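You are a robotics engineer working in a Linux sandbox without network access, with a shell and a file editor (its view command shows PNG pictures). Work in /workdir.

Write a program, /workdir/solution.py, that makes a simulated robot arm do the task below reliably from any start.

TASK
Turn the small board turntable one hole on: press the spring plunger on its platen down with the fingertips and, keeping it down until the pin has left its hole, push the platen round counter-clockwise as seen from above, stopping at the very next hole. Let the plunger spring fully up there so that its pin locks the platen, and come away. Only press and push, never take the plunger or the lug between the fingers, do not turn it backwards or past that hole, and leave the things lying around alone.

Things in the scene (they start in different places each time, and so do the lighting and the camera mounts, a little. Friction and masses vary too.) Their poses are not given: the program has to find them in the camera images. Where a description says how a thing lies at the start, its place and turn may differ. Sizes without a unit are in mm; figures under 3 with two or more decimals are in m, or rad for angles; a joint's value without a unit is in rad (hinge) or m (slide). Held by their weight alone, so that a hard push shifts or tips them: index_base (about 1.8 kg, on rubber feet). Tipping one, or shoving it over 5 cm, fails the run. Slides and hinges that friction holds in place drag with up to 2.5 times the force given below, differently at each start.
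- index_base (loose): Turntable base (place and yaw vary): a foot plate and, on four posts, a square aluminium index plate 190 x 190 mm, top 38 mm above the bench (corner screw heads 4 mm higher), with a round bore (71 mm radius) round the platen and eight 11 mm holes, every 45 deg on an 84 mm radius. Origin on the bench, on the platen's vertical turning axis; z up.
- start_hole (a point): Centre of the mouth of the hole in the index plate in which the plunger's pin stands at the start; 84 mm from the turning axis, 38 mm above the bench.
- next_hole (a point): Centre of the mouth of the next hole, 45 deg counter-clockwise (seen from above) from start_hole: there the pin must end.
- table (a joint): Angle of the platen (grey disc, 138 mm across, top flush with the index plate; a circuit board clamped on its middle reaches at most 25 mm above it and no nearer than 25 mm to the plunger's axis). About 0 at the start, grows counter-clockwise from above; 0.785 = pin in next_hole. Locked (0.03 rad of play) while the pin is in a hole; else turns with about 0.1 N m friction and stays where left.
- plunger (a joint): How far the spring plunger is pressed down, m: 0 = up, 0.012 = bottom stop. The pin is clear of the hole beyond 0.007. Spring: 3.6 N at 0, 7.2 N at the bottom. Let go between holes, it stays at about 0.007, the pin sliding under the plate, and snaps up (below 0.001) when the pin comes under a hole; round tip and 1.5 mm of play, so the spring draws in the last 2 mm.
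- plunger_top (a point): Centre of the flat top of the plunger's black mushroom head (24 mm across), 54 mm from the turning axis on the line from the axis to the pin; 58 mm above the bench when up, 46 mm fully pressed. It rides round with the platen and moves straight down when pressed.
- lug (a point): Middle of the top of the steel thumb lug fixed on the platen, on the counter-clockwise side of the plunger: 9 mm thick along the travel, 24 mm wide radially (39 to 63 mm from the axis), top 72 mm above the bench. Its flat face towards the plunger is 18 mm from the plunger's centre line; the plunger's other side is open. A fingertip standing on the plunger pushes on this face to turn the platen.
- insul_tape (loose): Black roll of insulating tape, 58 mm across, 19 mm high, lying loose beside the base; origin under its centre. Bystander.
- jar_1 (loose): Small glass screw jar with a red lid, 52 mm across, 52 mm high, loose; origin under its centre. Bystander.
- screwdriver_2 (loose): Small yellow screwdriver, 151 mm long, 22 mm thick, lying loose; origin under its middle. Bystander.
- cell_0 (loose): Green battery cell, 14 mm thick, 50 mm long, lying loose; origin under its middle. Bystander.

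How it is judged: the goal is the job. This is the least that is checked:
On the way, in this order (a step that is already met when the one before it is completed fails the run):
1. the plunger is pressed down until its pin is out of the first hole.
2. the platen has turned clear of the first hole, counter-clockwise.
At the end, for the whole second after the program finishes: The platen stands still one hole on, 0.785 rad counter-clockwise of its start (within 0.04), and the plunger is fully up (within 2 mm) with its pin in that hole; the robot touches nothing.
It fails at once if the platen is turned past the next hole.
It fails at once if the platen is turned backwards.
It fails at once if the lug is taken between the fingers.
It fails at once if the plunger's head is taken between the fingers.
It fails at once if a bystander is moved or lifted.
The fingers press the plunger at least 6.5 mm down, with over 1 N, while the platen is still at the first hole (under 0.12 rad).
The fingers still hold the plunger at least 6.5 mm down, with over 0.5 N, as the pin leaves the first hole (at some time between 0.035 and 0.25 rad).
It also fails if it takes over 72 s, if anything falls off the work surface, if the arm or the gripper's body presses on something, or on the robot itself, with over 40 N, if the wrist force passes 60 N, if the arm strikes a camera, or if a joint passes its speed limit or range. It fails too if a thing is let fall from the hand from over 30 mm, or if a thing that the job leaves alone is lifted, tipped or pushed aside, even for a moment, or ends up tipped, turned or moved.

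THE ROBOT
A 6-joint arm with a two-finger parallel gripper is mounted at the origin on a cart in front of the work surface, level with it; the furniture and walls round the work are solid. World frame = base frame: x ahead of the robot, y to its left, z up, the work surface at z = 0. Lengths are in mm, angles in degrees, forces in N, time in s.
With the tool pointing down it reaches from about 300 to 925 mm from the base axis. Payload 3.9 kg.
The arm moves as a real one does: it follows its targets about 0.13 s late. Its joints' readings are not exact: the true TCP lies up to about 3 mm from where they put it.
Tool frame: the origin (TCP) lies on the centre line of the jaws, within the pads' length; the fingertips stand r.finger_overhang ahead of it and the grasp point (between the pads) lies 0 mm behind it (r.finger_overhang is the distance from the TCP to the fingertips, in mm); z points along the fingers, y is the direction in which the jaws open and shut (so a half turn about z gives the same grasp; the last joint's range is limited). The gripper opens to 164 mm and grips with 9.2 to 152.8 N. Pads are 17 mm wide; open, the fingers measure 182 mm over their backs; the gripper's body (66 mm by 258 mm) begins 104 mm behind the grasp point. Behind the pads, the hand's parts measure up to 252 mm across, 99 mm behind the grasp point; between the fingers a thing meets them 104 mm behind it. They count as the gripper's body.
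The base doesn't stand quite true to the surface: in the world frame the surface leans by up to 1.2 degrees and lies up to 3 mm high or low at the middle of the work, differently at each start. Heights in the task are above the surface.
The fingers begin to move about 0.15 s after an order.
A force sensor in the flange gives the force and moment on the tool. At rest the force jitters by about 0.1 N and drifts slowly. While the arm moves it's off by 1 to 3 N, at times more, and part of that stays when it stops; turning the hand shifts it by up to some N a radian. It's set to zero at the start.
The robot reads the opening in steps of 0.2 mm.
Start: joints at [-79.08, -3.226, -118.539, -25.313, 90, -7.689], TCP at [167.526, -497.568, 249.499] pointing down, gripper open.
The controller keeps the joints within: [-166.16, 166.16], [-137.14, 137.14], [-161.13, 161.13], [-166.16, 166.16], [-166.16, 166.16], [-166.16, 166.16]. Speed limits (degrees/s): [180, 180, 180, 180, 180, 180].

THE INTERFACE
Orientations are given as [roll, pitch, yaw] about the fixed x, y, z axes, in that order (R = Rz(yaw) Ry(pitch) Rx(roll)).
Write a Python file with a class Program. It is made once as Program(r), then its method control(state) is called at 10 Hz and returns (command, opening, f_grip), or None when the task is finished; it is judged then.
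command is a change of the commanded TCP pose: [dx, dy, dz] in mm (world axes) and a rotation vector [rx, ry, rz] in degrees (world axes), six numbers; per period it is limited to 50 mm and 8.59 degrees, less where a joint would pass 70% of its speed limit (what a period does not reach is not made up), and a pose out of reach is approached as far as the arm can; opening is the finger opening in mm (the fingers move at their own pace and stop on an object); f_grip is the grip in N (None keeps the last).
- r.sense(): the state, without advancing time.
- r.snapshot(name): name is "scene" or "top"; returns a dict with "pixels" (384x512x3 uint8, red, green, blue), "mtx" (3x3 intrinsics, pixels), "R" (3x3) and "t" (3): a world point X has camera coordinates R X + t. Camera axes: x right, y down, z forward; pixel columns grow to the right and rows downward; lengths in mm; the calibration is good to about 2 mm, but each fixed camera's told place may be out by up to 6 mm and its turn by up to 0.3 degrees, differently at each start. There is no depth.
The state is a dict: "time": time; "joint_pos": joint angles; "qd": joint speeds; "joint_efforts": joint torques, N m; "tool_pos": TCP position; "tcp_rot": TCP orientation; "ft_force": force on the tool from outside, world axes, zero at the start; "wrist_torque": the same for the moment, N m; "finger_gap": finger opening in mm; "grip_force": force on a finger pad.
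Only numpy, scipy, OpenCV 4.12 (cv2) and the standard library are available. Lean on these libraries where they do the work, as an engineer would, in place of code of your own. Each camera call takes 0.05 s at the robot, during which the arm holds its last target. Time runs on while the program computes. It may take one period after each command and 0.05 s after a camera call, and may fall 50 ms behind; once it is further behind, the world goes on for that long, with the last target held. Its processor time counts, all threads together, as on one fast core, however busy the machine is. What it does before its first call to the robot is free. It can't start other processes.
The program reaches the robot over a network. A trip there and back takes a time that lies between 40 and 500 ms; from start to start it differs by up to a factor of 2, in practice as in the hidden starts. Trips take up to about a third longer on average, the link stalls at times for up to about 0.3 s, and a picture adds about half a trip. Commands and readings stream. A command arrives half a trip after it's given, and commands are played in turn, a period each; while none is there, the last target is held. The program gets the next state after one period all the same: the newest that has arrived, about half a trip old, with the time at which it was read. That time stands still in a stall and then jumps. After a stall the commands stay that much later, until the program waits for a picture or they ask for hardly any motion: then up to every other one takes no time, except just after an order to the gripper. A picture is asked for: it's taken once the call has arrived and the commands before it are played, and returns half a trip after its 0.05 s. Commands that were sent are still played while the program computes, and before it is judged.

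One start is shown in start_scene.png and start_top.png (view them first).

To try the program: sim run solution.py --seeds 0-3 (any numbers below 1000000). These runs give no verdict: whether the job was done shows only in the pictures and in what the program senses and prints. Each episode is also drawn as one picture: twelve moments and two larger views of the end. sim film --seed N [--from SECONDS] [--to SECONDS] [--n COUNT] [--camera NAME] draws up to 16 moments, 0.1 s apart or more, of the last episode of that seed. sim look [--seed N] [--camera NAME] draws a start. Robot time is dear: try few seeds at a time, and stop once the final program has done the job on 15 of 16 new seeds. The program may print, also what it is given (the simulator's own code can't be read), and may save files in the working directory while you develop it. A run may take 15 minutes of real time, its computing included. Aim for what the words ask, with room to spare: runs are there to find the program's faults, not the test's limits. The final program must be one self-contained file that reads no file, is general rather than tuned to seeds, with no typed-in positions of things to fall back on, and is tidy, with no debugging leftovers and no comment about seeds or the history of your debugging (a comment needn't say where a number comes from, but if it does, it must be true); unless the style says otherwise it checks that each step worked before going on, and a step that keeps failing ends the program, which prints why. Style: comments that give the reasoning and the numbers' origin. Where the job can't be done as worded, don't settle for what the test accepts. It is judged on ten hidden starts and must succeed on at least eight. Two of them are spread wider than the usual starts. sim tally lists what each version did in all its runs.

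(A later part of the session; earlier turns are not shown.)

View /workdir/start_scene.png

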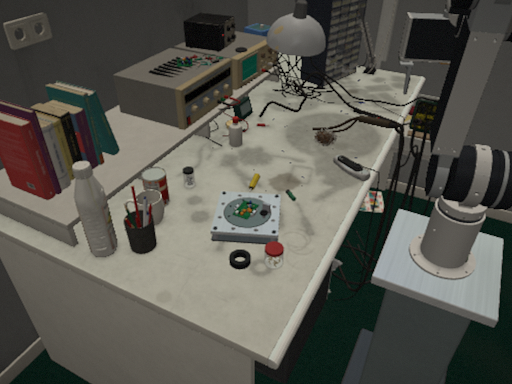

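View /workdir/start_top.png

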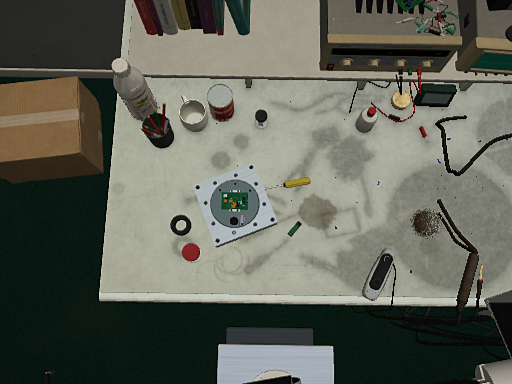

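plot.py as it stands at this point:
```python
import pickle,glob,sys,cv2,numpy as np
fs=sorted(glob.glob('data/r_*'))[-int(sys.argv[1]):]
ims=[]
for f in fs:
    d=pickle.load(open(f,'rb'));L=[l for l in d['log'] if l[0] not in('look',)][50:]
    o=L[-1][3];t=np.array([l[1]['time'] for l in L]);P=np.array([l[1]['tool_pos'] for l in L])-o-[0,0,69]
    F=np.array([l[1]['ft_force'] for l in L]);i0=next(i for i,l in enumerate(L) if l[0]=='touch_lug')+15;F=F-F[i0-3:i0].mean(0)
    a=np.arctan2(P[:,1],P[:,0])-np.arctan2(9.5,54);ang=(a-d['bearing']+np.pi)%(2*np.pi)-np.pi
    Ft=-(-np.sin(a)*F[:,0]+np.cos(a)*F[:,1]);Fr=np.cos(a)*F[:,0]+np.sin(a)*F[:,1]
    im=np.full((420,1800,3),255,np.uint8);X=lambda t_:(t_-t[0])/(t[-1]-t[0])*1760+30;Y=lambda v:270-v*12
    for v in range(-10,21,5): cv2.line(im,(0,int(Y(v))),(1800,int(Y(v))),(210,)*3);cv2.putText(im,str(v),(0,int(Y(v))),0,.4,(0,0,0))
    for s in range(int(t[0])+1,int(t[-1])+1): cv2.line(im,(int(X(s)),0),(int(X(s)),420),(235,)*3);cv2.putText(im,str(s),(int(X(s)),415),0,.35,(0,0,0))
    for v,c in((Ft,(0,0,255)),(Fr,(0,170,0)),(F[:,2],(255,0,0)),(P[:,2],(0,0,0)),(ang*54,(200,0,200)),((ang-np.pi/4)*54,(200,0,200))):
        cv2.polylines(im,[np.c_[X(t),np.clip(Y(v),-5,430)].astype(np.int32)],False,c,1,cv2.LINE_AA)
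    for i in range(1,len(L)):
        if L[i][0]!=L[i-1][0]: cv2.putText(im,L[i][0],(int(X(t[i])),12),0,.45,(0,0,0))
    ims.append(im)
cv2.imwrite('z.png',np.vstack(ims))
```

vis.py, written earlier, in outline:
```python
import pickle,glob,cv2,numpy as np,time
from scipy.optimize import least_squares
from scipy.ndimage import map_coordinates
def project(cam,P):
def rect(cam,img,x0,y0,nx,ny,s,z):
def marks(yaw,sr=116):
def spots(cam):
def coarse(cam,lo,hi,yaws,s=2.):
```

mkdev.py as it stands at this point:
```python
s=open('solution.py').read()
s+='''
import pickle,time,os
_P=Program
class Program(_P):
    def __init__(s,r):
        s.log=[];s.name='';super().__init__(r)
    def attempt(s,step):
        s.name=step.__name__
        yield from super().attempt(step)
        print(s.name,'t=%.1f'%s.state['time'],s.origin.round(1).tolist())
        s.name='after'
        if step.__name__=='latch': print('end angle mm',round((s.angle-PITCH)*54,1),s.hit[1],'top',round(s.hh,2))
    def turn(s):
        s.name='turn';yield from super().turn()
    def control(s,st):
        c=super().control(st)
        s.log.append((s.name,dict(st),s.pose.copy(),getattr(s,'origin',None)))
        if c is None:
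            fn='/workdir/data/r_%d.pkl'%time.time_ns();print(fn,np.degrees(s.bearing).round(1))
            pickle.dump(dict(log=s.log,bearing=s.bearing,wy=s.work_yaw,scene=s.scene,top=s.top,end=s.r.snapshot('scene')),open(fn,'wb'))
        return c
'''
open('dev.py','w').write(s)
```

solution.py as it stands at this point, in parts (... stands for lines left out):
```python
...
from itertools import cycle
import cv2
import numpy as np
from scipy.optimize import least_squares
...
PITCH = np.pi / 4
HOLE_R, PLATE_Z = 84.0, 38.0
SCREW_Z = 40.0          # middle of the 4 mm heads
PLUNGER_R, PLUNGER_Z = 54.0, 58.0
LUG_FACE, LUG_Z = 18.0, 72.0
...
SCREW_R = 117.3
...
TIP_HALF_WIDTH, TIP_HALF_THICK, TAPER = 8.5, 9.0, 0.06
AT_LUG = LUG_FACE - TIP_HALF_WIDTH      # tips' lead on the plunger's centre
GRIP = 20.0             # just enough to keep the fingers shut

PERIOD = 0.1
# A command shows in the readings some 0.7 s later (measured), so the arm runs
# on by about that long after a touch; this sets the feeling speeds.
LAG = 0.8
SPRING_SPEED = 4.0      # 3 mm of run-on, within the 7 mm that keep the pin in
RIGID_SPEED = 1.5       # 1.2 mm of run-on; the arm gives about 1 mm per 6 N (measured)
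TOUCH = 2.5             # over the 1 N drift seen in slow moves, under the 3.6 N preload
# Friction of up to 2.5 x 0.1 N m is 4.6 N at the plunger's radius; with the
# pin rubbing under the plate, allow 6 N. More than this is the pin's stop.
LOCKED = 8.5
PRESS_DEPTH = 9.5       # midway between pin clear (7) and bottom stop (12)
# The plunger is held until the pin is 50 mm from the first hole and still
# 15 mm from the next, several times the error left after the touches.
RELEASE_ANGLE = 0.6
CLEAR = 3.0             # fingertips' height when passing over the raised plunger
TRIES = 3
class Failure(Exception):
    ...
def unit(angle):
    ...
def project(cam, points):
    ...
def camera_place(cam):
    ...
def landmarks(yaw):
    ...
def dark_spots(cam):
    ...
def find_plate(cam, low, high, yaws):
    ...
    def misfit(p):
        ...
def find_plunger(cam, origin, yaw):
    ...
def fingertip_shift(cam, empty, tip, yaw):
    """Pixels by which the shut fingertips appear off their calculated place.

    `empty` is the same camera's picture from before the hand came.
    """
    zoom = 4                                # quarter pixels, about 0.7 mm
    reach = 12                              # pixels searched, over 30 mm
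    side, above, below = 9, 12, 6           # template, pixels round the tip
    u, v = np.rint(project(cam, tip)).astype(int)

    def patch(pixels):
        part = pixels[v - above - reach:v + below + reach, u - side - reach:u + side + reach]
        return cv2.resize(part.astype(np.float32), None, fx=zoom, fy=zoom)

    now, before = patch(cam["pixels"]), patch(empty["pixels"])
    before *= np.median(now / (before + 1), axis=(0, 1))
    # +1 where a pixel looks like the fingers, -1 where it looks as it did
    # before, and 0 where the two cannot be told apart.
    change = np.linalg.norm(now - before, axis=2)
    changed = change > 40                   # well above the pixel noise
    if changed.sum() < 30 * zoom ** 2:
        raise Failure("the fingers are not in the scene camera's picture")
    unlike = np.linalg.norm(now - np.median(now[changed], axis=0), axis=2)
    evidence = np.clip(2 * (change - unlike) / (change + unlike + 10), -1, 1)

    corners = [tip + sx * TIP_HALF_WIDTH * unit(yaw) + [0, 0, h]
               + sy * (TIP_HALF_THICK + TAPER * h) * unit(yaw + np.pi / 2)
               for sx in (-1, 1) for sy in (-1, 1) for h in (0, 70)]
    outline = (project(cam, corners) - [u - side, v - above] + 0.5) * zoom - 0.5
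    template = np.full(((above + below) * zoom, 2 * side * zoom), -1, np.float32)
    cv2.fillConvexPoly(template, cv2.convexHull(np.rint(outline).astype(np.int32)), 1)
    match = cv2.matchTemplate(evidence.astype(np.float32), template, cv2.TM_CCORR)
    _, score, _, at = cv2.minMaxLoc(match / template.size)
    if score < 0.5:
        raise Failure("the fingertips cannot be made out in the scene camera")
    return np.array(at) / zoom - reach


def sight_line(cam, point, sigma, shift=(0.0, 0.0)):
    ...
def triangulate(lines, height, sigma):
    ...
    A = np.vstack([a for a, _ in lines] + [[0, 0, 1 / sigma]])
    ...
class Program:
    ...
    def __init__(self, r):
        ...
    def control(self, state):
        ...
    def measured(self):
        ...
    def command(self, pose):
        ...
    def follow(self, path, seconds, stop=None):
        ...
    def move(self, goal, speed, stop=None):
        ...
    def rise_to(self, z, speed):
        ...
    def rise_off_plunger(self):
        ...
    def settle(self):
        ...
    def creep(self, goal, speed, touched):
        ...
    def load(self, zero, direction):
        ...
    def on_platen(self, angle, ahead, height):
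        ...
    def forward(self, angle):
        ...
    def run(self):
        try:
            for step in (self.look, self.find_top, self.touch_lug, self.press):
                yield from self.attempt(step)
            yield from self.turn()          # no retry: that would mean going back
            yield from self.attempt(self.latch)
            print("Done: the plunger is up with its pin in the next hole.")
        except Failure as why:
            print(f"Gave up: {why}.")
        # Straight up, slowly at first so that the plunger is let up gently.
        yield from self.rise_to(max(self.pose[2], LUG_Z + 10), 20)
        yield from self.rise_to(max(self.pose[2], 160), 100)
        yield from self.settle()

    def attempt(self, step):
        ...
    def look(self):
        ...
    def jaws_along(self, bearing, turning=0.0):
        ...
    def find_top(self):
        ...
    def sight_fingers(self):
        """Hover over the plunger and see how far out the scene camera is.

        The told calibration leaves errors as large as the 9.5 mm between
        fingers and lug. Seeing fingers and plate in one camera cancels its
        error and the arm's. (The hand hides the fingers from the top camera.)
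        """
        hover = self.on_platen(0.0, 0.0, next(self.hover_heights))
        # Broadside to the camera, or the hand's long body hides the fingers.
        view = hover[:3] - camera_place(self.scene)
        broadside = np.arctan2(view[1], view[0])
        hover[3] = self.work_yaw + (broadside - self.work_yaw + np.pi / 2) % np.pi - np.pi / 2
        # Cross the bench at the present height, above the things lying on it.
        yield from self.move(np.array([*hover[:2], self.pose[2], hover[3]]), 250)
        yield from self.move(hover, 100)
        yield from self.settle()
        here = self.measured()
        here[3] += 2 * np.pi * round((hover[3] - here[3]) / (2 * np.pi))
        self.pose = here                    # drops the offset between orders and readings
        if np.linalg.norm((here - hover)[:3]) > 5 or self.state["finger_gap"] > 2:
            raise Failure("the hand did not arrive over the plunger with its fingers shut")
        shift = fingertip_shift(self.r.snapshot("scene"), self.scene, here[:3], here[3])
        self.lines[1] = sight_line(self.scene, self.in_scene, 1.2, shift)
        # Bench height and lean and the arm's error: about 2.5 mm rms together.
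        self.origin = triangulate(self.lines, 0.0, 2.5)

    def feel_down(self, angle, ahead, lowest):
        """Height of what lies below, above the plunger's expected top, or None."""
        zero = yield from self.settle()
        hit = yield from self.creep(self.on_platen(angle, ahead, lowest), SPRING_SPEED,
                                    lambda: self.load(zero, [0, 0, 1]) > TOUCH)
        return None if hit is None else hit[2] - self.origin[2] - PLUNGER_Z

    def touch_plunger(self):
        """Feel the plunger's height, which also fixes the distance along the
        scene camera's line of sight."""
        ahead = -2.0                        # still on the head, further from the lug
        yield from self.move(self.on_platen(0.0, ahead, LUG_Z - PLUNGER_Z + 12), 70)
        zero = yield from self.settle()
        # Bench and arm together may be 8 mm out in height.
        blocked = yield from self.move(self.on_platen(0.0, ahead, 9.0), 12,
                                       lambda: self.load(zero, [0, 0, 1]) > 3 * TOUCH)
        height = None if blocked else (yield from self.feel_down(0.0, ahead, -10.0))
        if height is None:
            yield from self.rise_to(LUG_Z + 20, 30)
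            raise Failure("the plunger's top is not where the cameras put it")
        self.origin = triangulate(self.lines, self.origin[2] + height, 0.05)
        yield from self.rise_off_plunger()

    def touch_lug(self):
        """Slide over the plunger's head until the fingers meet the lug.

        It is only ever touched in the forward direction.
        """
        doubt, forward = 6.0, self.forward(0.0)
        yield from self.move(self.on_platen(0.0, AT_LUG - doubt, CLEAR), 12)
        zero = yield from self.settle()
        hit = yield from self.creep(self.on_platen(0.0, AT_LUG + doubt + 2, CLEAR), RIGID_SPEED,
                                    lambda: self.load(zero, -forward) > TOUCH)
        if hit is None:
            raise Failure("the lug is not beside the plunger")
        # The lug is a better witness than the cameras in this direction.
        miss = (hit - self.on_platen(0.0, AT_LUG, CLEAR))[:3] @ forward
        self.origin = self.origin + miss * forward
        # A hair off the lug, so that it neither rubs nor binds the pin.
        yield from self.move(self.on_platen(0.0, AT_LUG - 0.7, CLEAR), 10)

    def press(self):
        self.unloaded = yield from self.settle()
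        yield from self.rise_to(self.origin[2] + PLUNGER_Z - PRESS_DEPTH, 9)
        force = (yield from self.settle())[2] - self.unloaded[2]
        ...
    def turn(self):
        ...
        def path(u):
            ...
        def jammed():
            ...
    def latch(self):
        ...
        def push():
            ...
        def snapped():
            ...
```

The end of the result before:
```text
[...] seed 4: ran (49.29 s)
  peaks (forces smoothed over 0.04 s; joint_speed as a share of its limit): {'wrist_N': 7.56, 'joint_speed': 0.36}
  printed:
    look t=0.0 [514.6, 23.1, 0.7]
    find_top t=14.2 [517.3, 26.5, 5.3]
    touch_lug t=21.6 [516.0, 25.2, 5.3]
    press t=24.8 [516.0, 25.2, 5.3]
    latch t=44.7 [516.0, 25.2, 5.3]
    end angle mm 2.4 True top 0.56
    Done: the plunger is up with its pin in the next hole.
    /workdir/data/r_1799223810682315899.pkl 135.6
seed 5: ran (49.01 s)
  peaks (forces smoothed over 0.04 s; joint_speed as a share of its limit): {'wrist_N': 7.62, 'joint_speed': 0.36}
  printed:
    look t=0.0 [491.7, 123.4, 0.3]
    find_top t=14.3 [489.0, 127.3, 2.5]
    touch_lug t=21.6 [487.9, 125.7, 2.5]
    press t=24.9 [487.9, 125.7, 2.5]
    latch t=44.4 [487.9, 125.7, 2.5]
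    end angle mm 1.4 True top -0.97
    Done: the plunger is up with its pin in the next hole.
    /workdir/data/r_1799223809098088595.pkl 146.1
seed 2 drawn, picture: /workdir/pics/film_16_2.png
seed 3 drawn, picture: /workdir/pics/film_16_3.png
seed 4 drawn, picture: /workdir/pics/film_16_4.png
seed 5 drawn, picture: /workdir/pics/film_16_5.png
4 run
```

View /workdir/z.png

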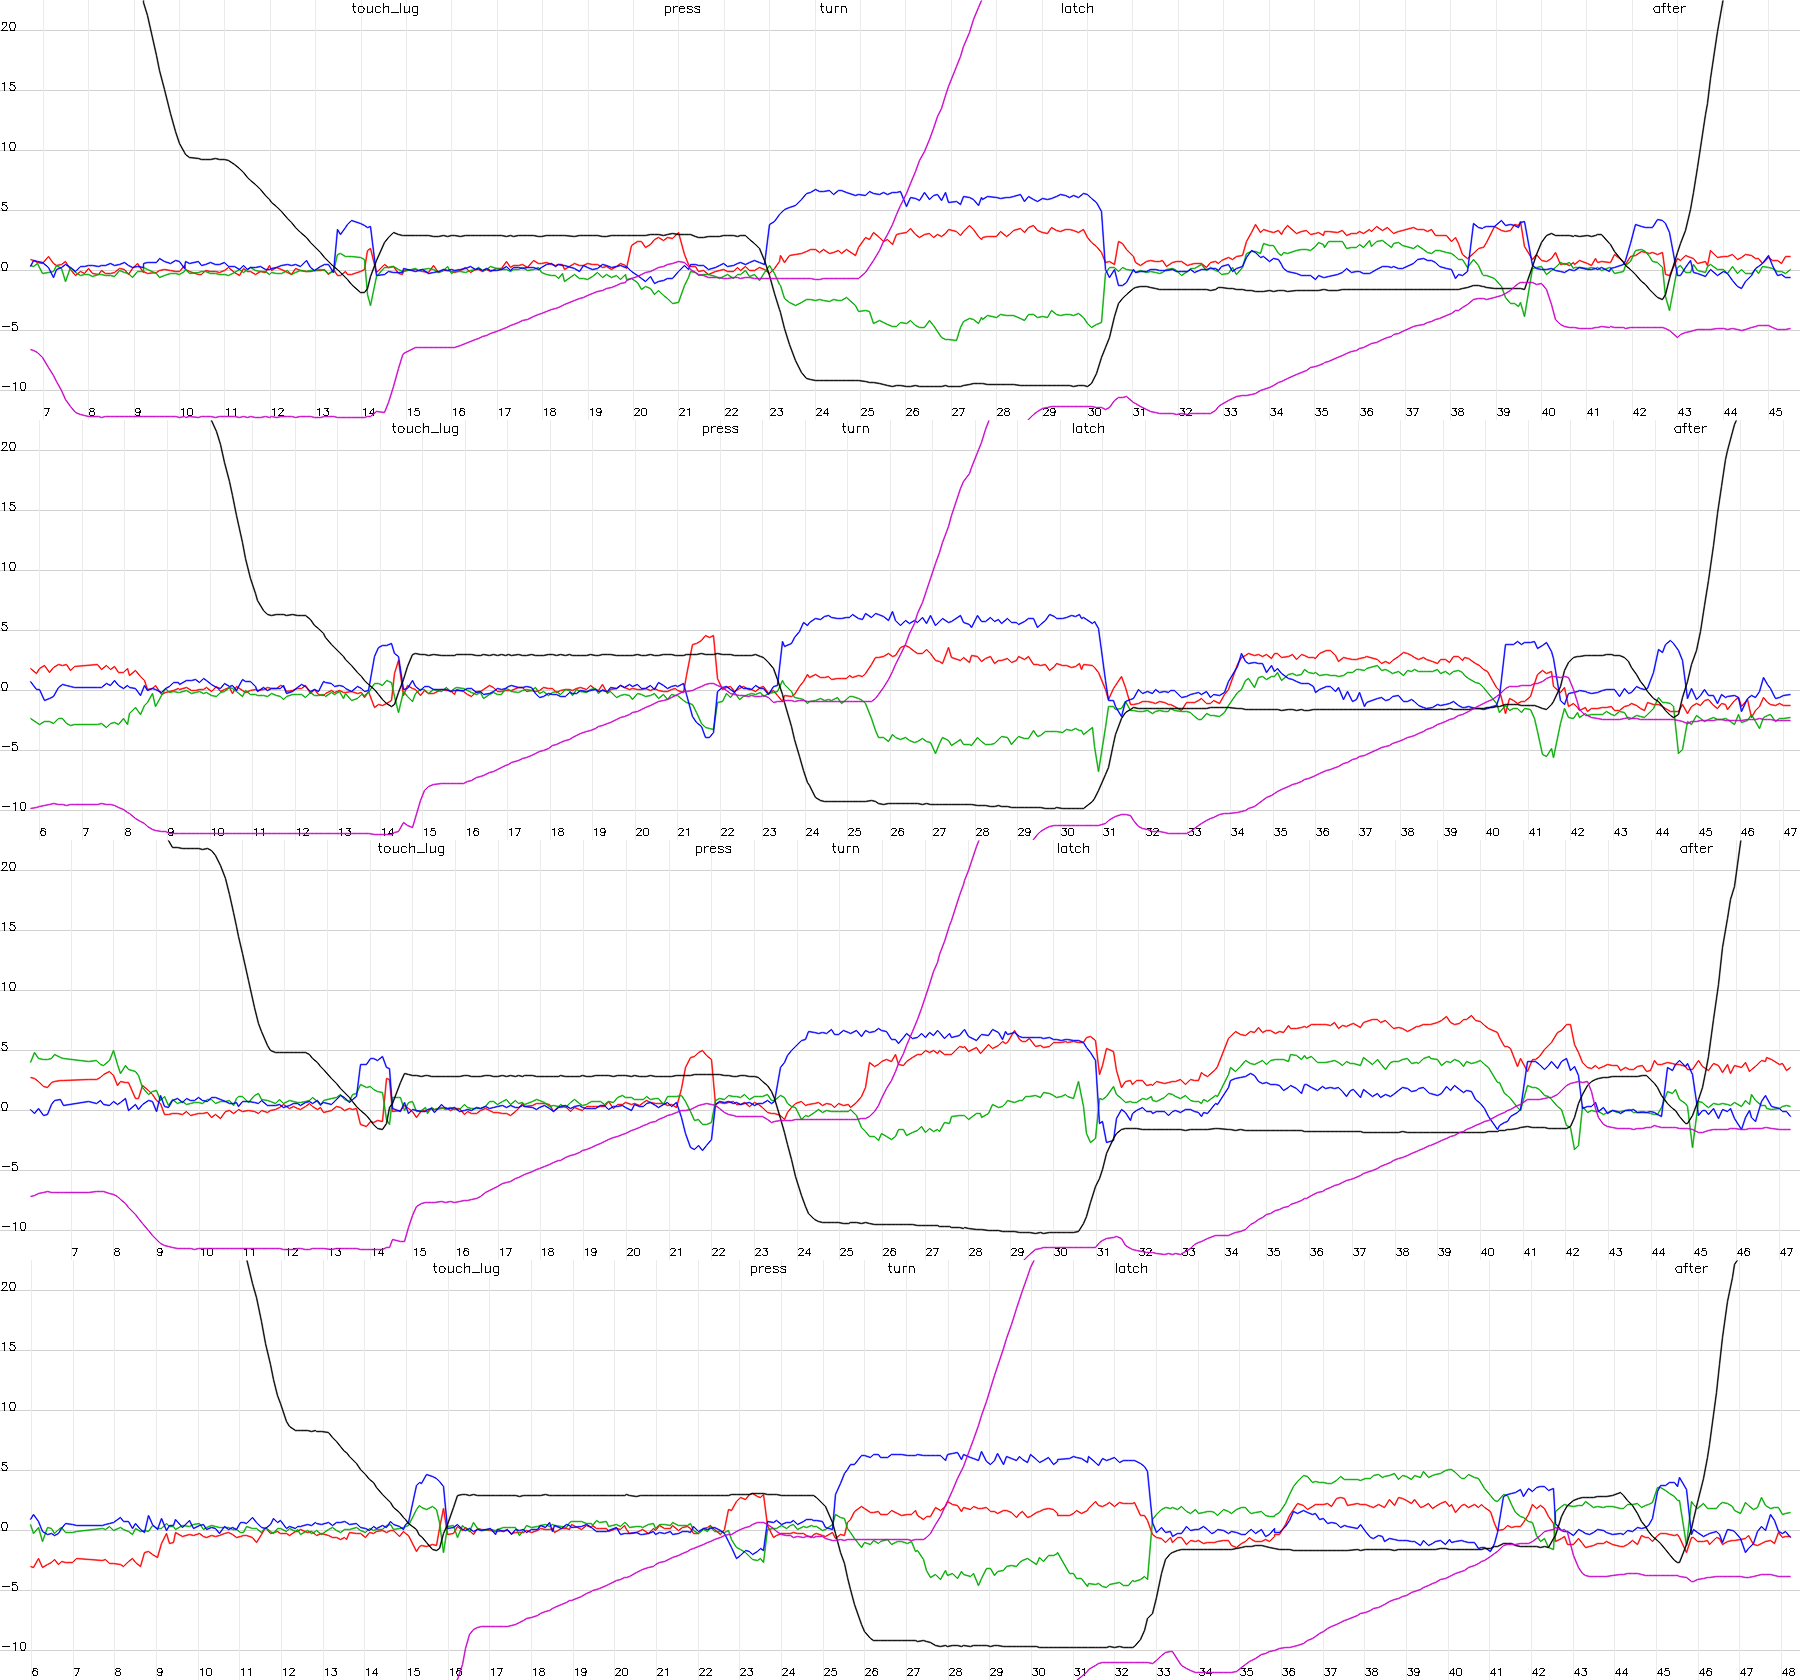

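```bash
cd /workdir; python - <<'E'
s=open('solution.py').read()
def rep(a,b):
    global s
    assert s.count(a)==1,a
    s=s.replace(a,b)
rep("""        here[3] += 2 * np.pi * round((hover[3] - here[3]) / (2 * np.pi))
""","")
rep("self.on_platen(0.0, ahead, 9.0)","self.on_platen(0.0, ahead, 10.0)")
rep("        # Bench and arm together may be 8 mm out in height.\n","        # Bench height, its lean and the arm together may be 8 mm out. Anything\n        # met above that is the lug's top.\n")
a=s.index("        zero = yield from self.settle()\n\n        def push")
s=s[:a]+'''        zero = yield from self.settle()
        # The sensor's zero goes on shifting as it did during the turn.
        begin = self.pose[3]
        drift = (zero - self.unloaded) * [1, 1, 0] / (begin - self.work_yaw)

        def push():
            return self.load(zero + drift * (self.measured()[3] - begin), -self.forward(PITCH))

        def snapped():
            # Friction on the lug lifts too, by up to 1.2 x the push (measured),
            # but the push fades as the spring draws the pin in.
            return self.load(zero, [0, 0, 1]) > max(TOUCH, 1.2 * push() + 1.5)

        # The search ends 8 mm past the calculated hole; the pin stops it sooner.
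        # Over so short an arc the chord is within 1.1 mm of the circle.
        yield from self.creep(self.on_platen(PITCH + 8.0 / PLUNGER_R, AT_LUG, wait),
                              RIGID_SPEED, lambda: snapped() or push() > LOCKED)
        # The pin's stop is about 4 mm beyond the snap (measured). End between
        # the two, within the pin's play and with the lug unloaded.
        trim = 2.0 if snapped() else -1.5
        self.angle = self.measured()[3] - self.work_yaw + trim / PLUNGER_R
        yield from self.move(self.on_platen(self.angle, AT_LUG, wait), 3)
        yield from self.rise_off_plunger()

        # Only in a hole can the plunger stand at full height; else it is 7 mm
        # down. The bench's lean alone accounts for up to 0.9 mm.
        yield from self.move(self.on_platen(self.angle, AT_LUG - 4.0, CLEAR), 12)
        height = yield from self.feel_down(self.angle, AT_LUG - 4.0, -3.0)
        yield from self.rise_off_plunger()
        if height is None or height < -2.0:
            raise Failure("the plunger has not sprung fully up")
        print(f"Locked: the hand turned {self.angle:.3f} rad and the plunger's top "
              f"is {height:+.1f} mm from its first height.")
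'''
rep("""            print("Done: the plunger is up with its pin in the next hole.")
""","")
open('solution.py','w').write(s)
m=open('mkdev.py').read()
m=m.replace("\n        if step.__name__=='latch': print('end angle mm',round((s.angle-PITCH)*54,1),s.hit[1],'top',round(s.hh,2))","")
open('mkdev.py','w').write(m)
E
python mkdev.py; sed 's/return self.load(zero, \[0, 0, 1\]) > max.*/return False/' dev.py > dev_nosnap.py; sim run dev_nosnap.py --seeds 6-7; python plot.py 2; cp z.png z2.png
cat > ev.py <<'E'
import pickle,glob,numpy as np,cv2
from solution import *
from vis import rect
out=[]
for f in sorted(glob.glob('data/r_*')):
    d=pickle.load(open(f,'rb'));o=d['log'][-1][3]
    o1,y1=find_plate(d['top'], [300, -450], [900, 500], np.radians(np.arange(0, 90, 2.5)))
    a,ya=find_plate(d['scene'],o[:2]-45,o[:2]+45,[y1]);b,yb=find_plate(d['end'],o[:2]-45,o[:2]+45,[y1])
    r=[rect(d[n],d[n]['pixels'].astype(np.float32),a[0]-60,a[1]-60,121,121,1,48) for n in('scene','end')]
    g=[np.clip((x[...,1]-x[...,0])/(x.sum(2)+30)*8,0,1) for x in r];m=np.zeros((121,121),np.float32);cv2.circle(m,(60,60),50,1,-1)
    sc=[(cv2.matchTemplate(cv2.copyMakeBorder(g[1]*m,8,8,8,8,0),cv2.warpAffine(g[0]*m,cv2.getRotationMatrix2D((60,60),-t,1),(121,121)),cv2.TM_CCOEFF_NORMED).max(),t) for t in np.arange(20,70,.5)]
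    print('base shift',(b-a)[:2].round(1),round(np.degrees(yb-ya),2),'pcb turn',max(sc))
    u,v=project(d['scene'],a).astype(int)
    c=[d[n]['pixels'][v-55:v+55,u-65:u+65,::-1] for n in('scene','end')]
    out.append(cv2.resize(np.vstack([c[0],c[1],np.clip(cv2.absdiff(*c).astype(int)*3,0,255).astype(np.uint8)]),None,fx=2,fy=2,interpolation=cv2.INTER_CUBIC))
cv2.imwrite('z.png',np.hstack(out[-8:]))
E
python ev.py
```

View /workdir/z.png

View /workdir/z2.png

```text
seed 6: ran (52.69 s)
  peaks (forces smoothed over 0.04 s; joint_speed as a share of its limit): {'wrist_N': 12.51, 'joint_speed': 0.35}
  printed:
    look t=0.0 [577.4, 51.4, 0.1]
    find_top t=13.9 [572.1, 54.4, 4.5]
    touch_lug t=21.7 [570.9, 52.2, 4.5]
    press t=25.0 [570.9, 52.2, 4.5]
    Locked: the hand turned 0.838 rad and the plunger's top is -0.1 mm from its first height.
    latch t=47.9 [570.9, 52.2, 4.5]
    /workdir/data/r_1799223972696268299.pkl 151.2
seed 7: ran (52.04 s)
  peaks (forces smoothed over 0.04 s; joint_speed as a share of its limit): {'wrist_N': 15.59, 'joint_speed': 0.35}
  printed:
    look t=0.0 [569.4, 198.5, 0.0]
    find_top t=14.2 [570.8, 201.9, 6.0]
    touch_lug t=20.9 [570.4, 201.4, 6.0]
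    press t=24.2 [570.4, 201.4, 6.0]
    Locked: the hand turned 0.838 rad and the plunger's top is -0.8 mm from its first height.
    latch t=47.6 [570.4, 201.4, 6.0]
    /workdir/data/r_1799223972719657175.pkl 143.5
seed 6 drawn, picture: /workdir/pics/film_18_6.png
seed 7 drawn, picture: /workdir/pics/film_18_7.png
2 run
base shift [ 0.3 -0. ] 0.05 pcb turn (np.float32(0.89556444), np.float64(46.5))
base shift [ 0.1 -0.1] 0.05 pcb turn (np.float32(0.89556974), np.float64(45.5))
base shift [-0.1 -0. ] -0.1 pcb turn (np.float32(0.88929504), np.float64(46.0))
base shift [0.1 0.1] 0.1 pcb turn (np.float32(0.9132976), np.float64(44.5))
base shift [0. 0.] 0.08 pcb turn (np.float32(0.91363126), np.float64(43.0))
base shift [0.5 0.2] 0.13 pcb turn (np.float32(0.88651437), np.float64(45.0))
base shift [ 0.3 -0.5] 0.27 pcb turn (np.float32(0.9082341), np.float64(45.0))
base shift [-0.  0.] -0.0 pcb turn (np.float32(0.9118008), np.float64(45.5))
```

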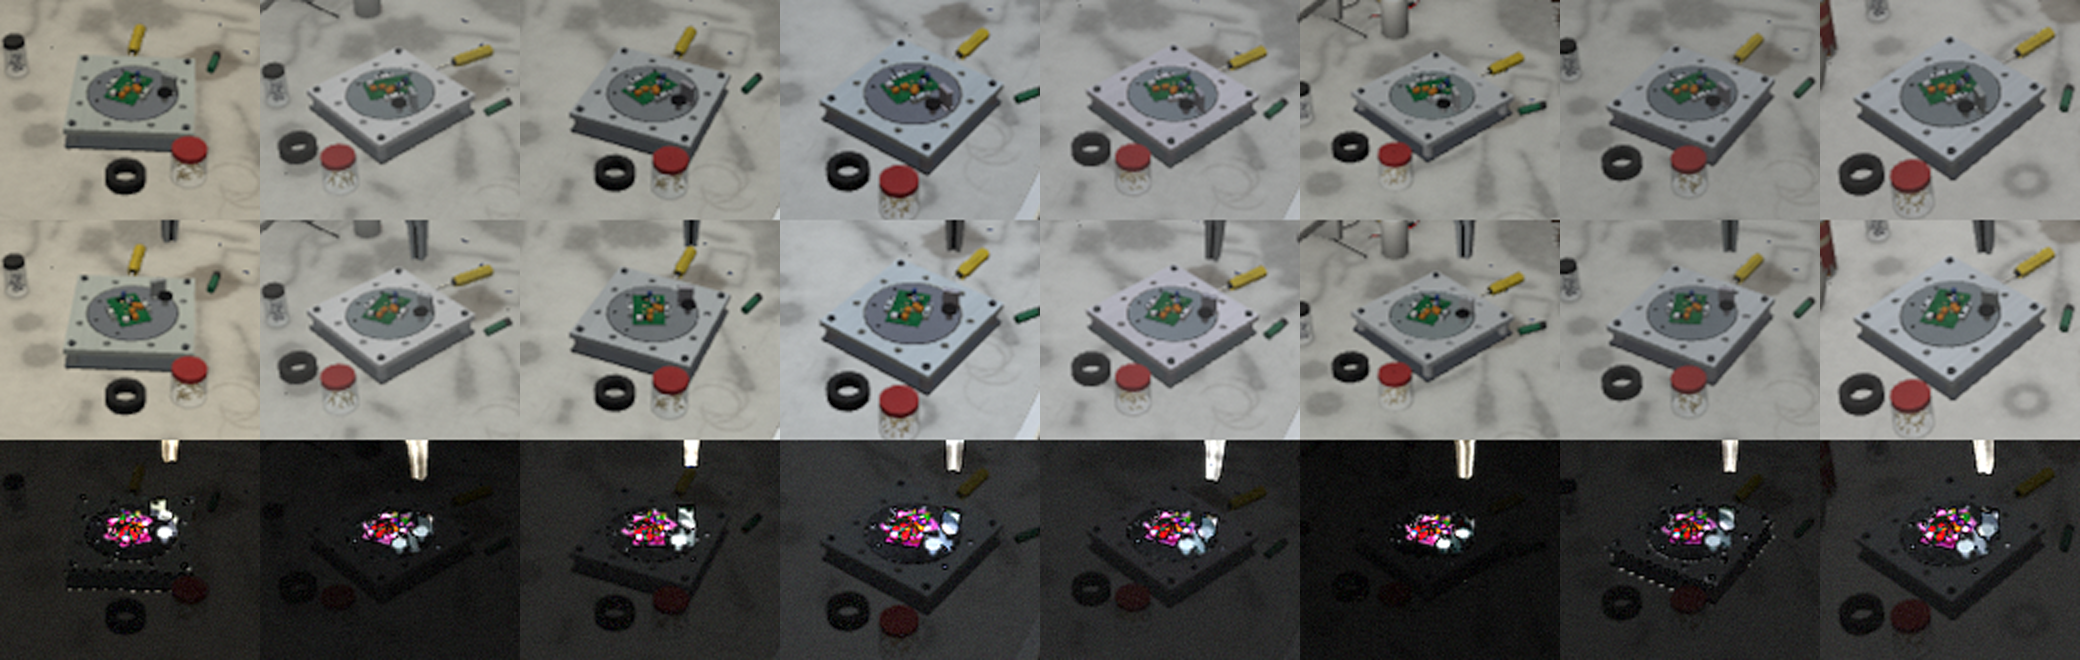

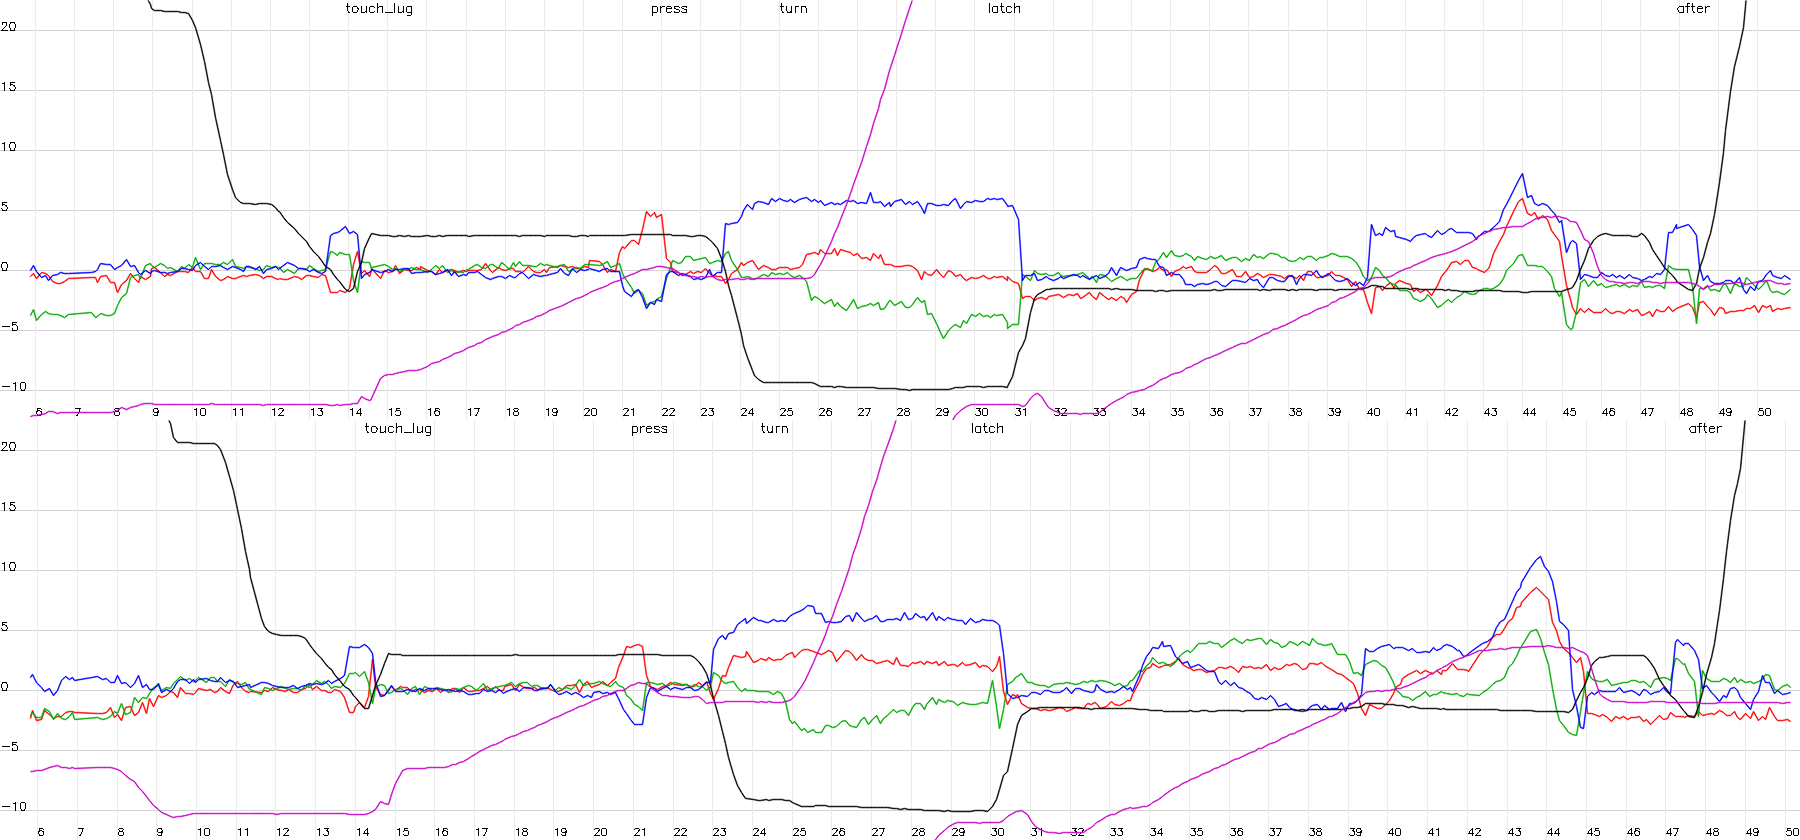

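```bash
cd /workdir; python - <<'E'
s=open('solution.py').read()
def rep(a,b):
    global s
    assert s.count(a)==1,a
    s=s.replace(a,b)
rep("""allow 6 N. More than this is the pin's stop.
LOCKED = 8.5""","""allow 6 N. Clearly more is the pin's stop. The
# base can slide on its feet from about 9 N (measured), so the limit lies between.
LOCKED = 7.5""")
rep("the arm gives about 1 mm per 6 N (measured)","the arm yields at about 5 N/mm (measured)")
rep("is about 4 mm beyond","is 3 to 4 mm beyond")
rep("""        ahead = -2.0                        # still on the head, further from the lug
""","""        ahead = -2.0                        # still on the head, further from the lug
        # Quickly only as far as 12 mm above the lug's top.
""")
rep("""        doubt, forward = 6.0, self.forward(0.0)
""","""        doubt = 6.0                         # the cameras leave up to 4 mm (measured)
        forward = self.forward(0.0)
""")
rep("""    if score < 0.5:
""","""    if score < 0.5:                         # 1 is a perfect match
""")
open('solution.py','w').write(s)
E
sed -n 15,55p solution.py; sed -n '/^class Program/,$p' solution.py; sim run solution.py --seeds 100-107
```

```text
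import cv2
import numpy as np
from scipy.optimize import least_squares

# Turntable, from the task description.
PITCH = np.pi / 4
HOLE_R, PLATE_Z = 84.0, 38.0
SCREW_Z = 40.0          # middle of the 4 mm heads
PLUNGER_R, PLUNGER_Z = 54.0, 58.0
LUG_FACE, LUG_Z = 18.0, 72.0
# Measured in the top camera's pictures: the corner screws' radius, and that
# the holes lie half a pitch off the plate's diagonals.
SCREW_R = 117.3

# Shut fingers: pads 17 wide, each finger (182 - 164) / 2 = 9 thick at the tip.
# Their backs taper (estimated from pictures) while their sides are straight,
# so it is the sides that push the lug: the jaw axis is kept radial.
TIP_HALF_WIDTH, TIP_HALF_THICK, TAPER = 8.5, 9.0, 0.06
AT_LUG = LUG_FACE - TIP_HALF_WIDTH      # tips' lead on the plunger's centre
GRIP = 20.0             # just enough to keep the fingers shut

PERIOD = 0.1
# A command shows in the readings some 0.7 s later (measured), so the arm runs
# on by about that long after a touch; this sets the feeling speeds.
LAG = 0.8
SPRING_SPEED = 4.0      # 3 mm of run-on, within the 7 mm that keep the pin in
RIGID_SPEED = 1.5       # 1.2 mm of run-on; the arm yields at about 5 N/mm (measured)
TOUCH = 2.5             # over the 1 N drift seen in slow moves, under the 3.6 N preload
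# Friction of up to 2.5 x 0.1 N m is 4.6 N at the plunger's radius; with the
# pin rubbing under the plate, allow 6 N. Clearly more is the pin's stop. The
# base can slide on its feet from about 9 N (measured), so the limit lies between.
LOCKED = 7.5
PRESS_DEPTH = 9.5       # midway between pin clear (7) and bottom stop (12)
# The plunger is held until the pin is 50 mm from the first hole and still
# 15 mm from the next, several times the error left after the touches.
RELEASE_ANGLE = 0.6
CLEAR = 3.0             # fingertips' height when passing over the raised plunger
TRIES = 3


class Failure(Exception):
class Program:
    """The steps are generators that yield one command per period.

    A pose is [x, y, z, yaw] of the fingertips, the tool pointing down.
    """

    def __init__(self, r):
        self.r = r
        self.state = r.sense()
        self.pose = self.measured()         # the commanded pose
        # A retry sees the fingers against another piece of background.
        self.hover_heights = cycle((90.0, 130.0, 60.0))
        self.steps = self.run()

    def control(self, state):
        self.state = state
        return next(self.steps, None)

    # ---- motion

    def measured(self):
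        x, y, z = self.state["tool_pos"]
        return np.array([x, y, z - self.r.finger_overhang, np.radians(self.state["tcp_rot"][2])])

    def command(self, pose):
        d = pose - self.pose
        self.pose = np.array(pose)
        return [d[0], d[1], d[2], 0.0, 0.0, np.degrees(d[3])], 0.0, GRIP

    def follow(self, path, seconds, stop=None):
        """Ease along path(0..1); returns True if stop() cut the move short."""
        n = max(2, int(np.ceil(seconds / PERIOD)))
        for u in np.arange(1, n + 1) / n:
            if stop and stop():
                return True
            yield self.command(path(u * u * (3 - 2 * u)))
        return False

    def move(self, goal, speed, stop=None):
        """A straight move at this mean speed, turning at 0.8 rad/s at most."""
        start, d = self.pose, goal - self.pose
        seconds = max(np.linalg.norm(d[:3]) / speed, abs(d[3]) / 0.8)
        return (yield from self.follow(lambda u: start + u * d, seconds, stop))

    def rise_to(self, z, speed):
        yield from self.move(np.array([*self.pose[:2], z, self.pose[3]]), speed)

    def rise_off_plunger(self):
        yield from self.rise_to(self.origin[2] + PLUNGER_Z + CLEAR, 15)

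    def settle(self):
        """Wait until the readings show the arm at rest; returns the mean force.

        Every touch is judged against such a fresh mean, because moving and
        turning the hand shift the force sensor's zero by several N.
        """
        begun, recent = self.state["time"], []
        while True:
            yield self.command(self.pose)
            if not recent or self.state["time"] > recent[-1]["time"]:
                recent = recent[-3:] + [self.state]
            waited = self.state["time"] - begun
            still = np.ptp([s["tool_pos"] for s in recent], axis=0).max() < 0.3
            turning = np.abs(self.state["qd"]).max() > 1.0
            if waited > 3.0 or (waited > LAG and len(recent) == 4 and still and not turning):
                return np.mean([s["ft_force"] for s in recent], axis=0)

    def creep(self, goal, speed, touched):
        """Go steadily towards goal; returns the pose at which touched() came true, or None.

        Force and pose are read together, so the lag does not spoil that pose.
        """
        n = max(1, int(np.ceil(np.linalg.norm((goal - self.pose)[:3]) / (speed * PERIOD))))
        trailing = [goal] * int(LAG / PERIOD)
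        for pose in [*np.linspace(self.pose, goal, n + 1)[1:], *trailing]:
            yield self.command(pose)
            if touched():
                return self.measured()
        return None

    def load(self, zero, direction):
        return (self.state["ft_force"] - zero) @ direction

    def on_platen(self, angle, ahead, height):
        """Pose with the platen at `angle`: the tips `ahead` of the plunger's
        centre towards the lug and `height` above its top when it is up."""
        a = self.bearing + angle
        tip = self.origin + PLUNGER_R * unit(a) + ahead * unit(a + np.pi / 2)
        return np.array([tip[0], tip[1], tip[2] + PLUNGER_Z + height, self.work_yaw + angle])

    def forward(self, angle):
        return unit(self.bearing + angle + np.pi / 2)

    # ---- the steps

    def run(self):
        try:
            for step in (self.look, self.find_top, self.touch_lug, self.press):
                yield from self.attempt(step)
            yield from self.turn()          # no retry: that would mean going back
            yield from self.attempt(self.latch)
        except Failure as why:
            print(f"Gave up: {why}.")
        # Straight up, slowly at first so that the plunger is let up gently.
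        yield from self.rise_to(max(self.pose[2], LUG_Z + 10), 20)
        yield from self.rise_to(max(self.pose[2], 160), 100)
        yield from self.settle()

    def attempt(self, step):
        for _ in range(TRIES - 1):
            try:
                return (yield from step())
            except Failure as why:
                print(f"Trying again: {why}.")
        yield from step()

    def look(self):
        """Locate the turntable while the arm is still out of both pictures."""
        yield self.command(self.pose)
        self.top, self.scene = self.r.snapshot("top"), self.r.snapshot("scene")
        # The bench in front of the robot; the plate repeats every 90 degrees.
        in_top, yaw = find_plate(self.top, [300, -450], [900, 500], np.radians(np.arange(0, 90, 2.5)))
        self.bearing = find_plunger(self.top, in_top, yaw)
        self.in_scene, _ = find_plate(self.scene, in_top[:2] - 45, in_top[:2] + 45, [yaw])
        # 6 mm and 0.3 degrees at 1.4 m make about 5.5 mm rms per camera.
        self.lines = [sight_line(self.top, in_top, 5.5), sight_line(self.scene, self.in_scene, 5.5)]
        self.origin = triangulate(self.lines, 0.0, 2.5)
        self.work_yaw = self.jaws_along(self.bearing, turning=PITCH)

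    def jaws_along(self, bearing, turning=0.0):
        """Of the two yaws with the jaw axis along bearing, the one that keeps
        the last joint nearer mid-range while the hand turns on by `turning`."""
        middle = np.arctan2(self.origin[1], self.origin[0]) - turning / 2
        return middle + (bearing - middle) % np.pi - np.pi / 2

    def find_top(self):
        yield from self.sight_fingers()
        yield from self.touch_plunger()

    def sight_fingers(self):
        """Hover over the plunger and see how far out the scene camera is.

        The told calibration leaves errors as large as the 9.5 mm between
        fingers and lug. Seeing fingers and plate in one camera cancels its
        error and the arm's. (The hand hides the fingers from the top camera.)
        """
        hover = self.on_platen(0.0, 0.0, next(self.hover_heights))
        # Broadside to the camera, or the hand's long body hides the fingers.
        view = hover[:3] - camera_place(self.scene)
        broadside = np.arctan2(view[1], view[0])
        hover[3] = self.work_yaw + (broadside - self.work_yaw + np.pi / 2) % np.pi - np.pi / 2
        # Cross the bench at the present height, above the things lying on it.
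        yield from self.move(np.array([*hover[:2], self.pose[2], hover[3]]), 250)
        yield from self.move(hover, 100)
        yield from self.settle()
        here = self.measured()
        self.pose = here                    # drops the offset between orders and readings
        if np.linalg.norm((here - hover)[:3]) > 5 or self.state["finger_gap"] > 2:
            raise Failure("the hand did not arrive over the plunger with its fingers shut")
        shift = fingertip_shift(self.r.snapshot("scene"), self.scene, here[:3], here[3])
        self.lines[1] = sight_line(self.scene, self.in_scene, 1.2, shift)
        # Bench height and lean and the arm's error: about 2.5 mm rms together.
        self.origin = triangulate(self.lines, 0.0, 2.5)

    def feel_down(self, angle, ahead, lowest):
        """Height of what lies below, above the plunger's expected top, or None."""
        zero = yield from self.settle()
        hit = yield from self.creep(self.on_platen(angle, ahead, lowest), SPRING_SPEED,
                                    lambda: self.load(zero, [0, 0, 1]) > TOUCH)
        return None if hit is None else hit[2] - self.origin[2] - PLUNGER_Z

    def touch_plunger(self):
        """Feel the plunger's height, which also fixes the distance along the
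        scene camera's line of sight."""
        ahead = -2.0                        # still on the head, further from the lug
        # Quickly only as far as 12 mm above the lug's top.
        yield from self.move(self.on_platen(0.0, ahead, LUG_Z - PLUNGER_Z + 12), 70)
        zero = yield from self.settle()
        # Bench height, its lean and the arm together may be 8 mm out. Anything
        # met above that is the lug's top.
        blocked = yield from self.move(self.on_platen(0.0, ahead, 10.0), 12,
                                       lambda: self.load(zero, [0, 0, 1]) > 3 * TOUCH)
        height = None if blocked else (yield from self.feel_down(0.0, ahead, -10.0))
        if height is None:
            yield from self.rise_to(LUG_Z + 20, 30)
            raise Failure("the plunger's top is not where the cameras put it")
        self.origin = triangulate(self.lines, self.origin[2] + height, 0.05)
        yield from self.rise_off_plunger()

    def touch_lug(self):
        """Slide over the plunger's head until the fingers meet the lug.

        It is only ever touched in the forward direction.
        """
        doubt = 6.0                         # the cameras leave up to 4 mm (measured)
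        forward = self.forward(0.0)
        yield from self.move(self.on_platen(0.0, AT_LUG - doubt, CLEAR), 12)
        zero = yield from self.settle()
        hit = yield from self.creep(self.on_platen(0.0, AT_LUG + doubt + 2, CLEAR), RIGID_SPEED,
                                    lambda: self.load(zero, -forward) > TOUCH)
        if hit is None:
            raise Failure("the lug is not beside the plunger")
        # The lug is a better witness than the cameras in this direction.
        miss = (hit - self.on_platen(0.0, AT_LUG, CLEAR))[:3] @ forward
        self.origin = self.origin + miss * forward
        # A hair off the lug, so that it neither rubs nor binds the pin.
        yield from self.move(self.on_platen(0.0, AT_LUG - 0.7, CLEAR), 10)

    def press(self):
        self.unloaded = yield from self.settle()
        yield from self.rise_to(self.origin[2] + PLUNGER_Z - PRESS_DEPTH, 9)
        force = (yield from self.settle())[2] - self.unloaded[2]
        depth = self.origin[2] + PLUNGER_Z - self.measured()[2]
        # The spring should give 6.5 N here; twice that is something solid.
        if depth < 8.0 or not 4.0 < force < 13.0:
            yield from self.rise_off_plunger()
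            raise Failure(f"pressing {depth:.1f} mm took {force:.1f} N, unlike the plunger's spring")

    def turn(self):
        """Carry the pressed plunger round the axis, the hand turning with the lug."""
        def path(u):
            gap = 0.7 * max(0.0, 1 - 10 * u)
            return self.on_platen(u * RELEASE_ANGLE, AT_LUG - gap, -PRESS_DEPTH)

        def jammed():
            # Turning the hand shifts the sensor's zero by 6.5 N/rad (measured).
            angle = self.pose[3] - self.work_yaw
            return self.load(self.unloaded, -self.forward(angle)) > LOCKED + 6.5 * angle

        if (yield from self.follow(path, 4.5, jammed)):
            raise Failure("the platen will not turn with the plunger pressed")
        if (yield from self.settle())[2] - self.unloaded[2] < TOUCH / 2:
            raise Failure("the fingers slipped off the plunger while turning")
        self.angle = RELEASE_ANGLE

    def latch(self):
        """Let the plunger go and push the lug on until the pin snaps in.

        The tips wait 1.5 mm below the plunger's full height: the pin can rise
        5.5 mm, enough to lock, and the head then taps them with about 4 N.
        """
        wait, back = -1.5, 2.0 / PLUNGER_R
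        # Rise before backing off, or the tips would drag the platen backwards.
        yield from self.rise_to(self.origin[2] + PLUNGER_Z + wait, 10)
        yield from self.move(self.on_platen(self.angle - back, AT_LUG, wait), 10)
        zero = yield from self.settle()
        # The sensor's zero goes on shifting as it did during the turn.
        begin = self.pose[3]
        drift = (zero - self.unloaded) * [1, 1, 0] / (begin - self.work_yaw)

        def push():
            return self.load(zero + drift * (self.measured()[3] - begin), -self.forward(PITCH))

        def snapped():
            # Friction on the lug lifts too, by up to 1.2 x the push (measured),
            # but the push fades as the spring draws the pin in.
            return self.load(zero, [0, 0, 1]) > max(TOUCH, 1.2 * push() + 1.5)

        # The search ends 8 mm past the calculated hole; the pin stops it sooner.
        # Over so short an arc the chord is within 1.1 mm of the circle.
        yield from self.creep(self.on_platen(PITCH + 8.0 / PLUNGER_R, AT_LUG, wait),
                              RIGID_SPEED, lambda: snapped() or push() > LOCKED)
        # The pin's stop is 3 to 4 mm beyond the snap (measured). End between
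        # the two, within the pin's play and with the lug unloaded.
        trim = 2.0 if snapped() else -1.5
        self.angle = self.measured()[3] - self.work_yaw + trim / PLUNGER_R
        yield from self.move(self.on_platen(self.angle, AT_LUG, wait), 3)
        yield from self.rise_off_plunger()

        # Only in a hole can the plunger stand at full height; else it is 7 mm
        # down. The bench's lean alone accounts for up to 0.9 mm.
        yield from self.move(self.on_platen(self.angle, AT_LUG - 4.0, CLEAR), 12)
        height = yield from self.feel_down(self.angle, AT_LUG - 4.0, -3.0)
        yield from self.rise_off_plunger()
        if height is None or height < -2.0:
            raise Failure("the plunger has not sprung fully up")
        print(f"Locked: the hand turned {self.angle:.3f} rad and the plunger's top "
              f"is {height:+.1f} mm from its first height.")
seed 100: ran (50.02 s)
  peaks (forces smoothed over 0.04 s; joint_speed as a share of its limit): {'wrist_N': 7.62, 'joint_speed': 0.38}
  printed:
    Locked: the hand turned 0.808 rad and the plunger's top is +0.2 mm from its first height.
seed 101: ran (50.21 s)
  peaks (forces smoothed over 0.04 s; joint_speed as a share of its limit): {'wrist_N': 9.07, 'joint_speed': 0.35}
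  printed:
    Locked: the hand turned 0.801 rad and the plunger's top is +0.5 mm from its first height.
seed 102: ran (54.41 s)
  peaks (forces smoothed over 0.04 s; joint_speed as a share of its limit): {'wrist_N': 14.64, 'joint_speed': 0.36}
  printed:
    Locked: the hand turned 0.823 rad and the plunger's top is -0.4 mm from its first height.
seed 103: ran (49.05 s)
  peaks (forces smoothed over 0.04 s; joint_speed as a share of its limit): {'wrist_N': 6.75, 'joint_speed': 0.26}
  printed:
    Locked: the hand turned 0.777 rad and the plunger's top is -0.8 mm from its first height.
seed 104: ran (50.0 s)
  peaks (forces smoothed over 0.04 s; joint_speed as a share of its limit): {'wrist_N': 7.42, 'joint_speed': 0.36}
  printed:
    Locked: the hand turned 0.816 rad and the plunger's top is -0.7 mm from its first height.
seed 105: ran (52.05 s)
  peaks (forces smoothed over 0.04 s; joint_speed as a share of its limit): {'wrist_N': 7.74, 'joint_speed': 0.35}
  printed:
    Locked: the hand turned 0.805 rad and the plunger's top is +0.2 mm from its first height.
seed 106: ran (47.18 s)
  peaks (forces smoothed over 0.04 s; joint_speed as a share of its limit): {'wrist_N': 8.35, 'joint_speed': 0.35}
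  printed:
    Locked: the hand turned 0.775 rad and the plunger's top is -0.7 mm from its first height.
seed 107: ran (46.1 s)
  peaks (forces smoothed over 0.04 s; joint_speed as a share of its limit): {'wrist_N': 7.6, 'joint_speed': 0.31}
  printed:
    Locked: the hand turned 0.805 rad and the plunger's top is +0.3 mm from its first height.
seed 100 drawn, picture: /workdir/pics/film_26_100.png
seed 101 drawn, picture: /workdir/pics/film_26_101.png
seed 102 drawn, picture: /workdir/pics/film_26_102.png
seed 103 drawn, picture: /workdir/pics/film_26_103.png
seed 104 drawn, picture: /workdir/pics/film_26_104.png
seed 105 drawn, picture: /workdir/pics/film_26_105.png
seed 106 drawn, picture: /workdir/pics/film_26_106.png
seed 107 drawn, picture: /workdir/pics/film_26_107.png
8 run
```

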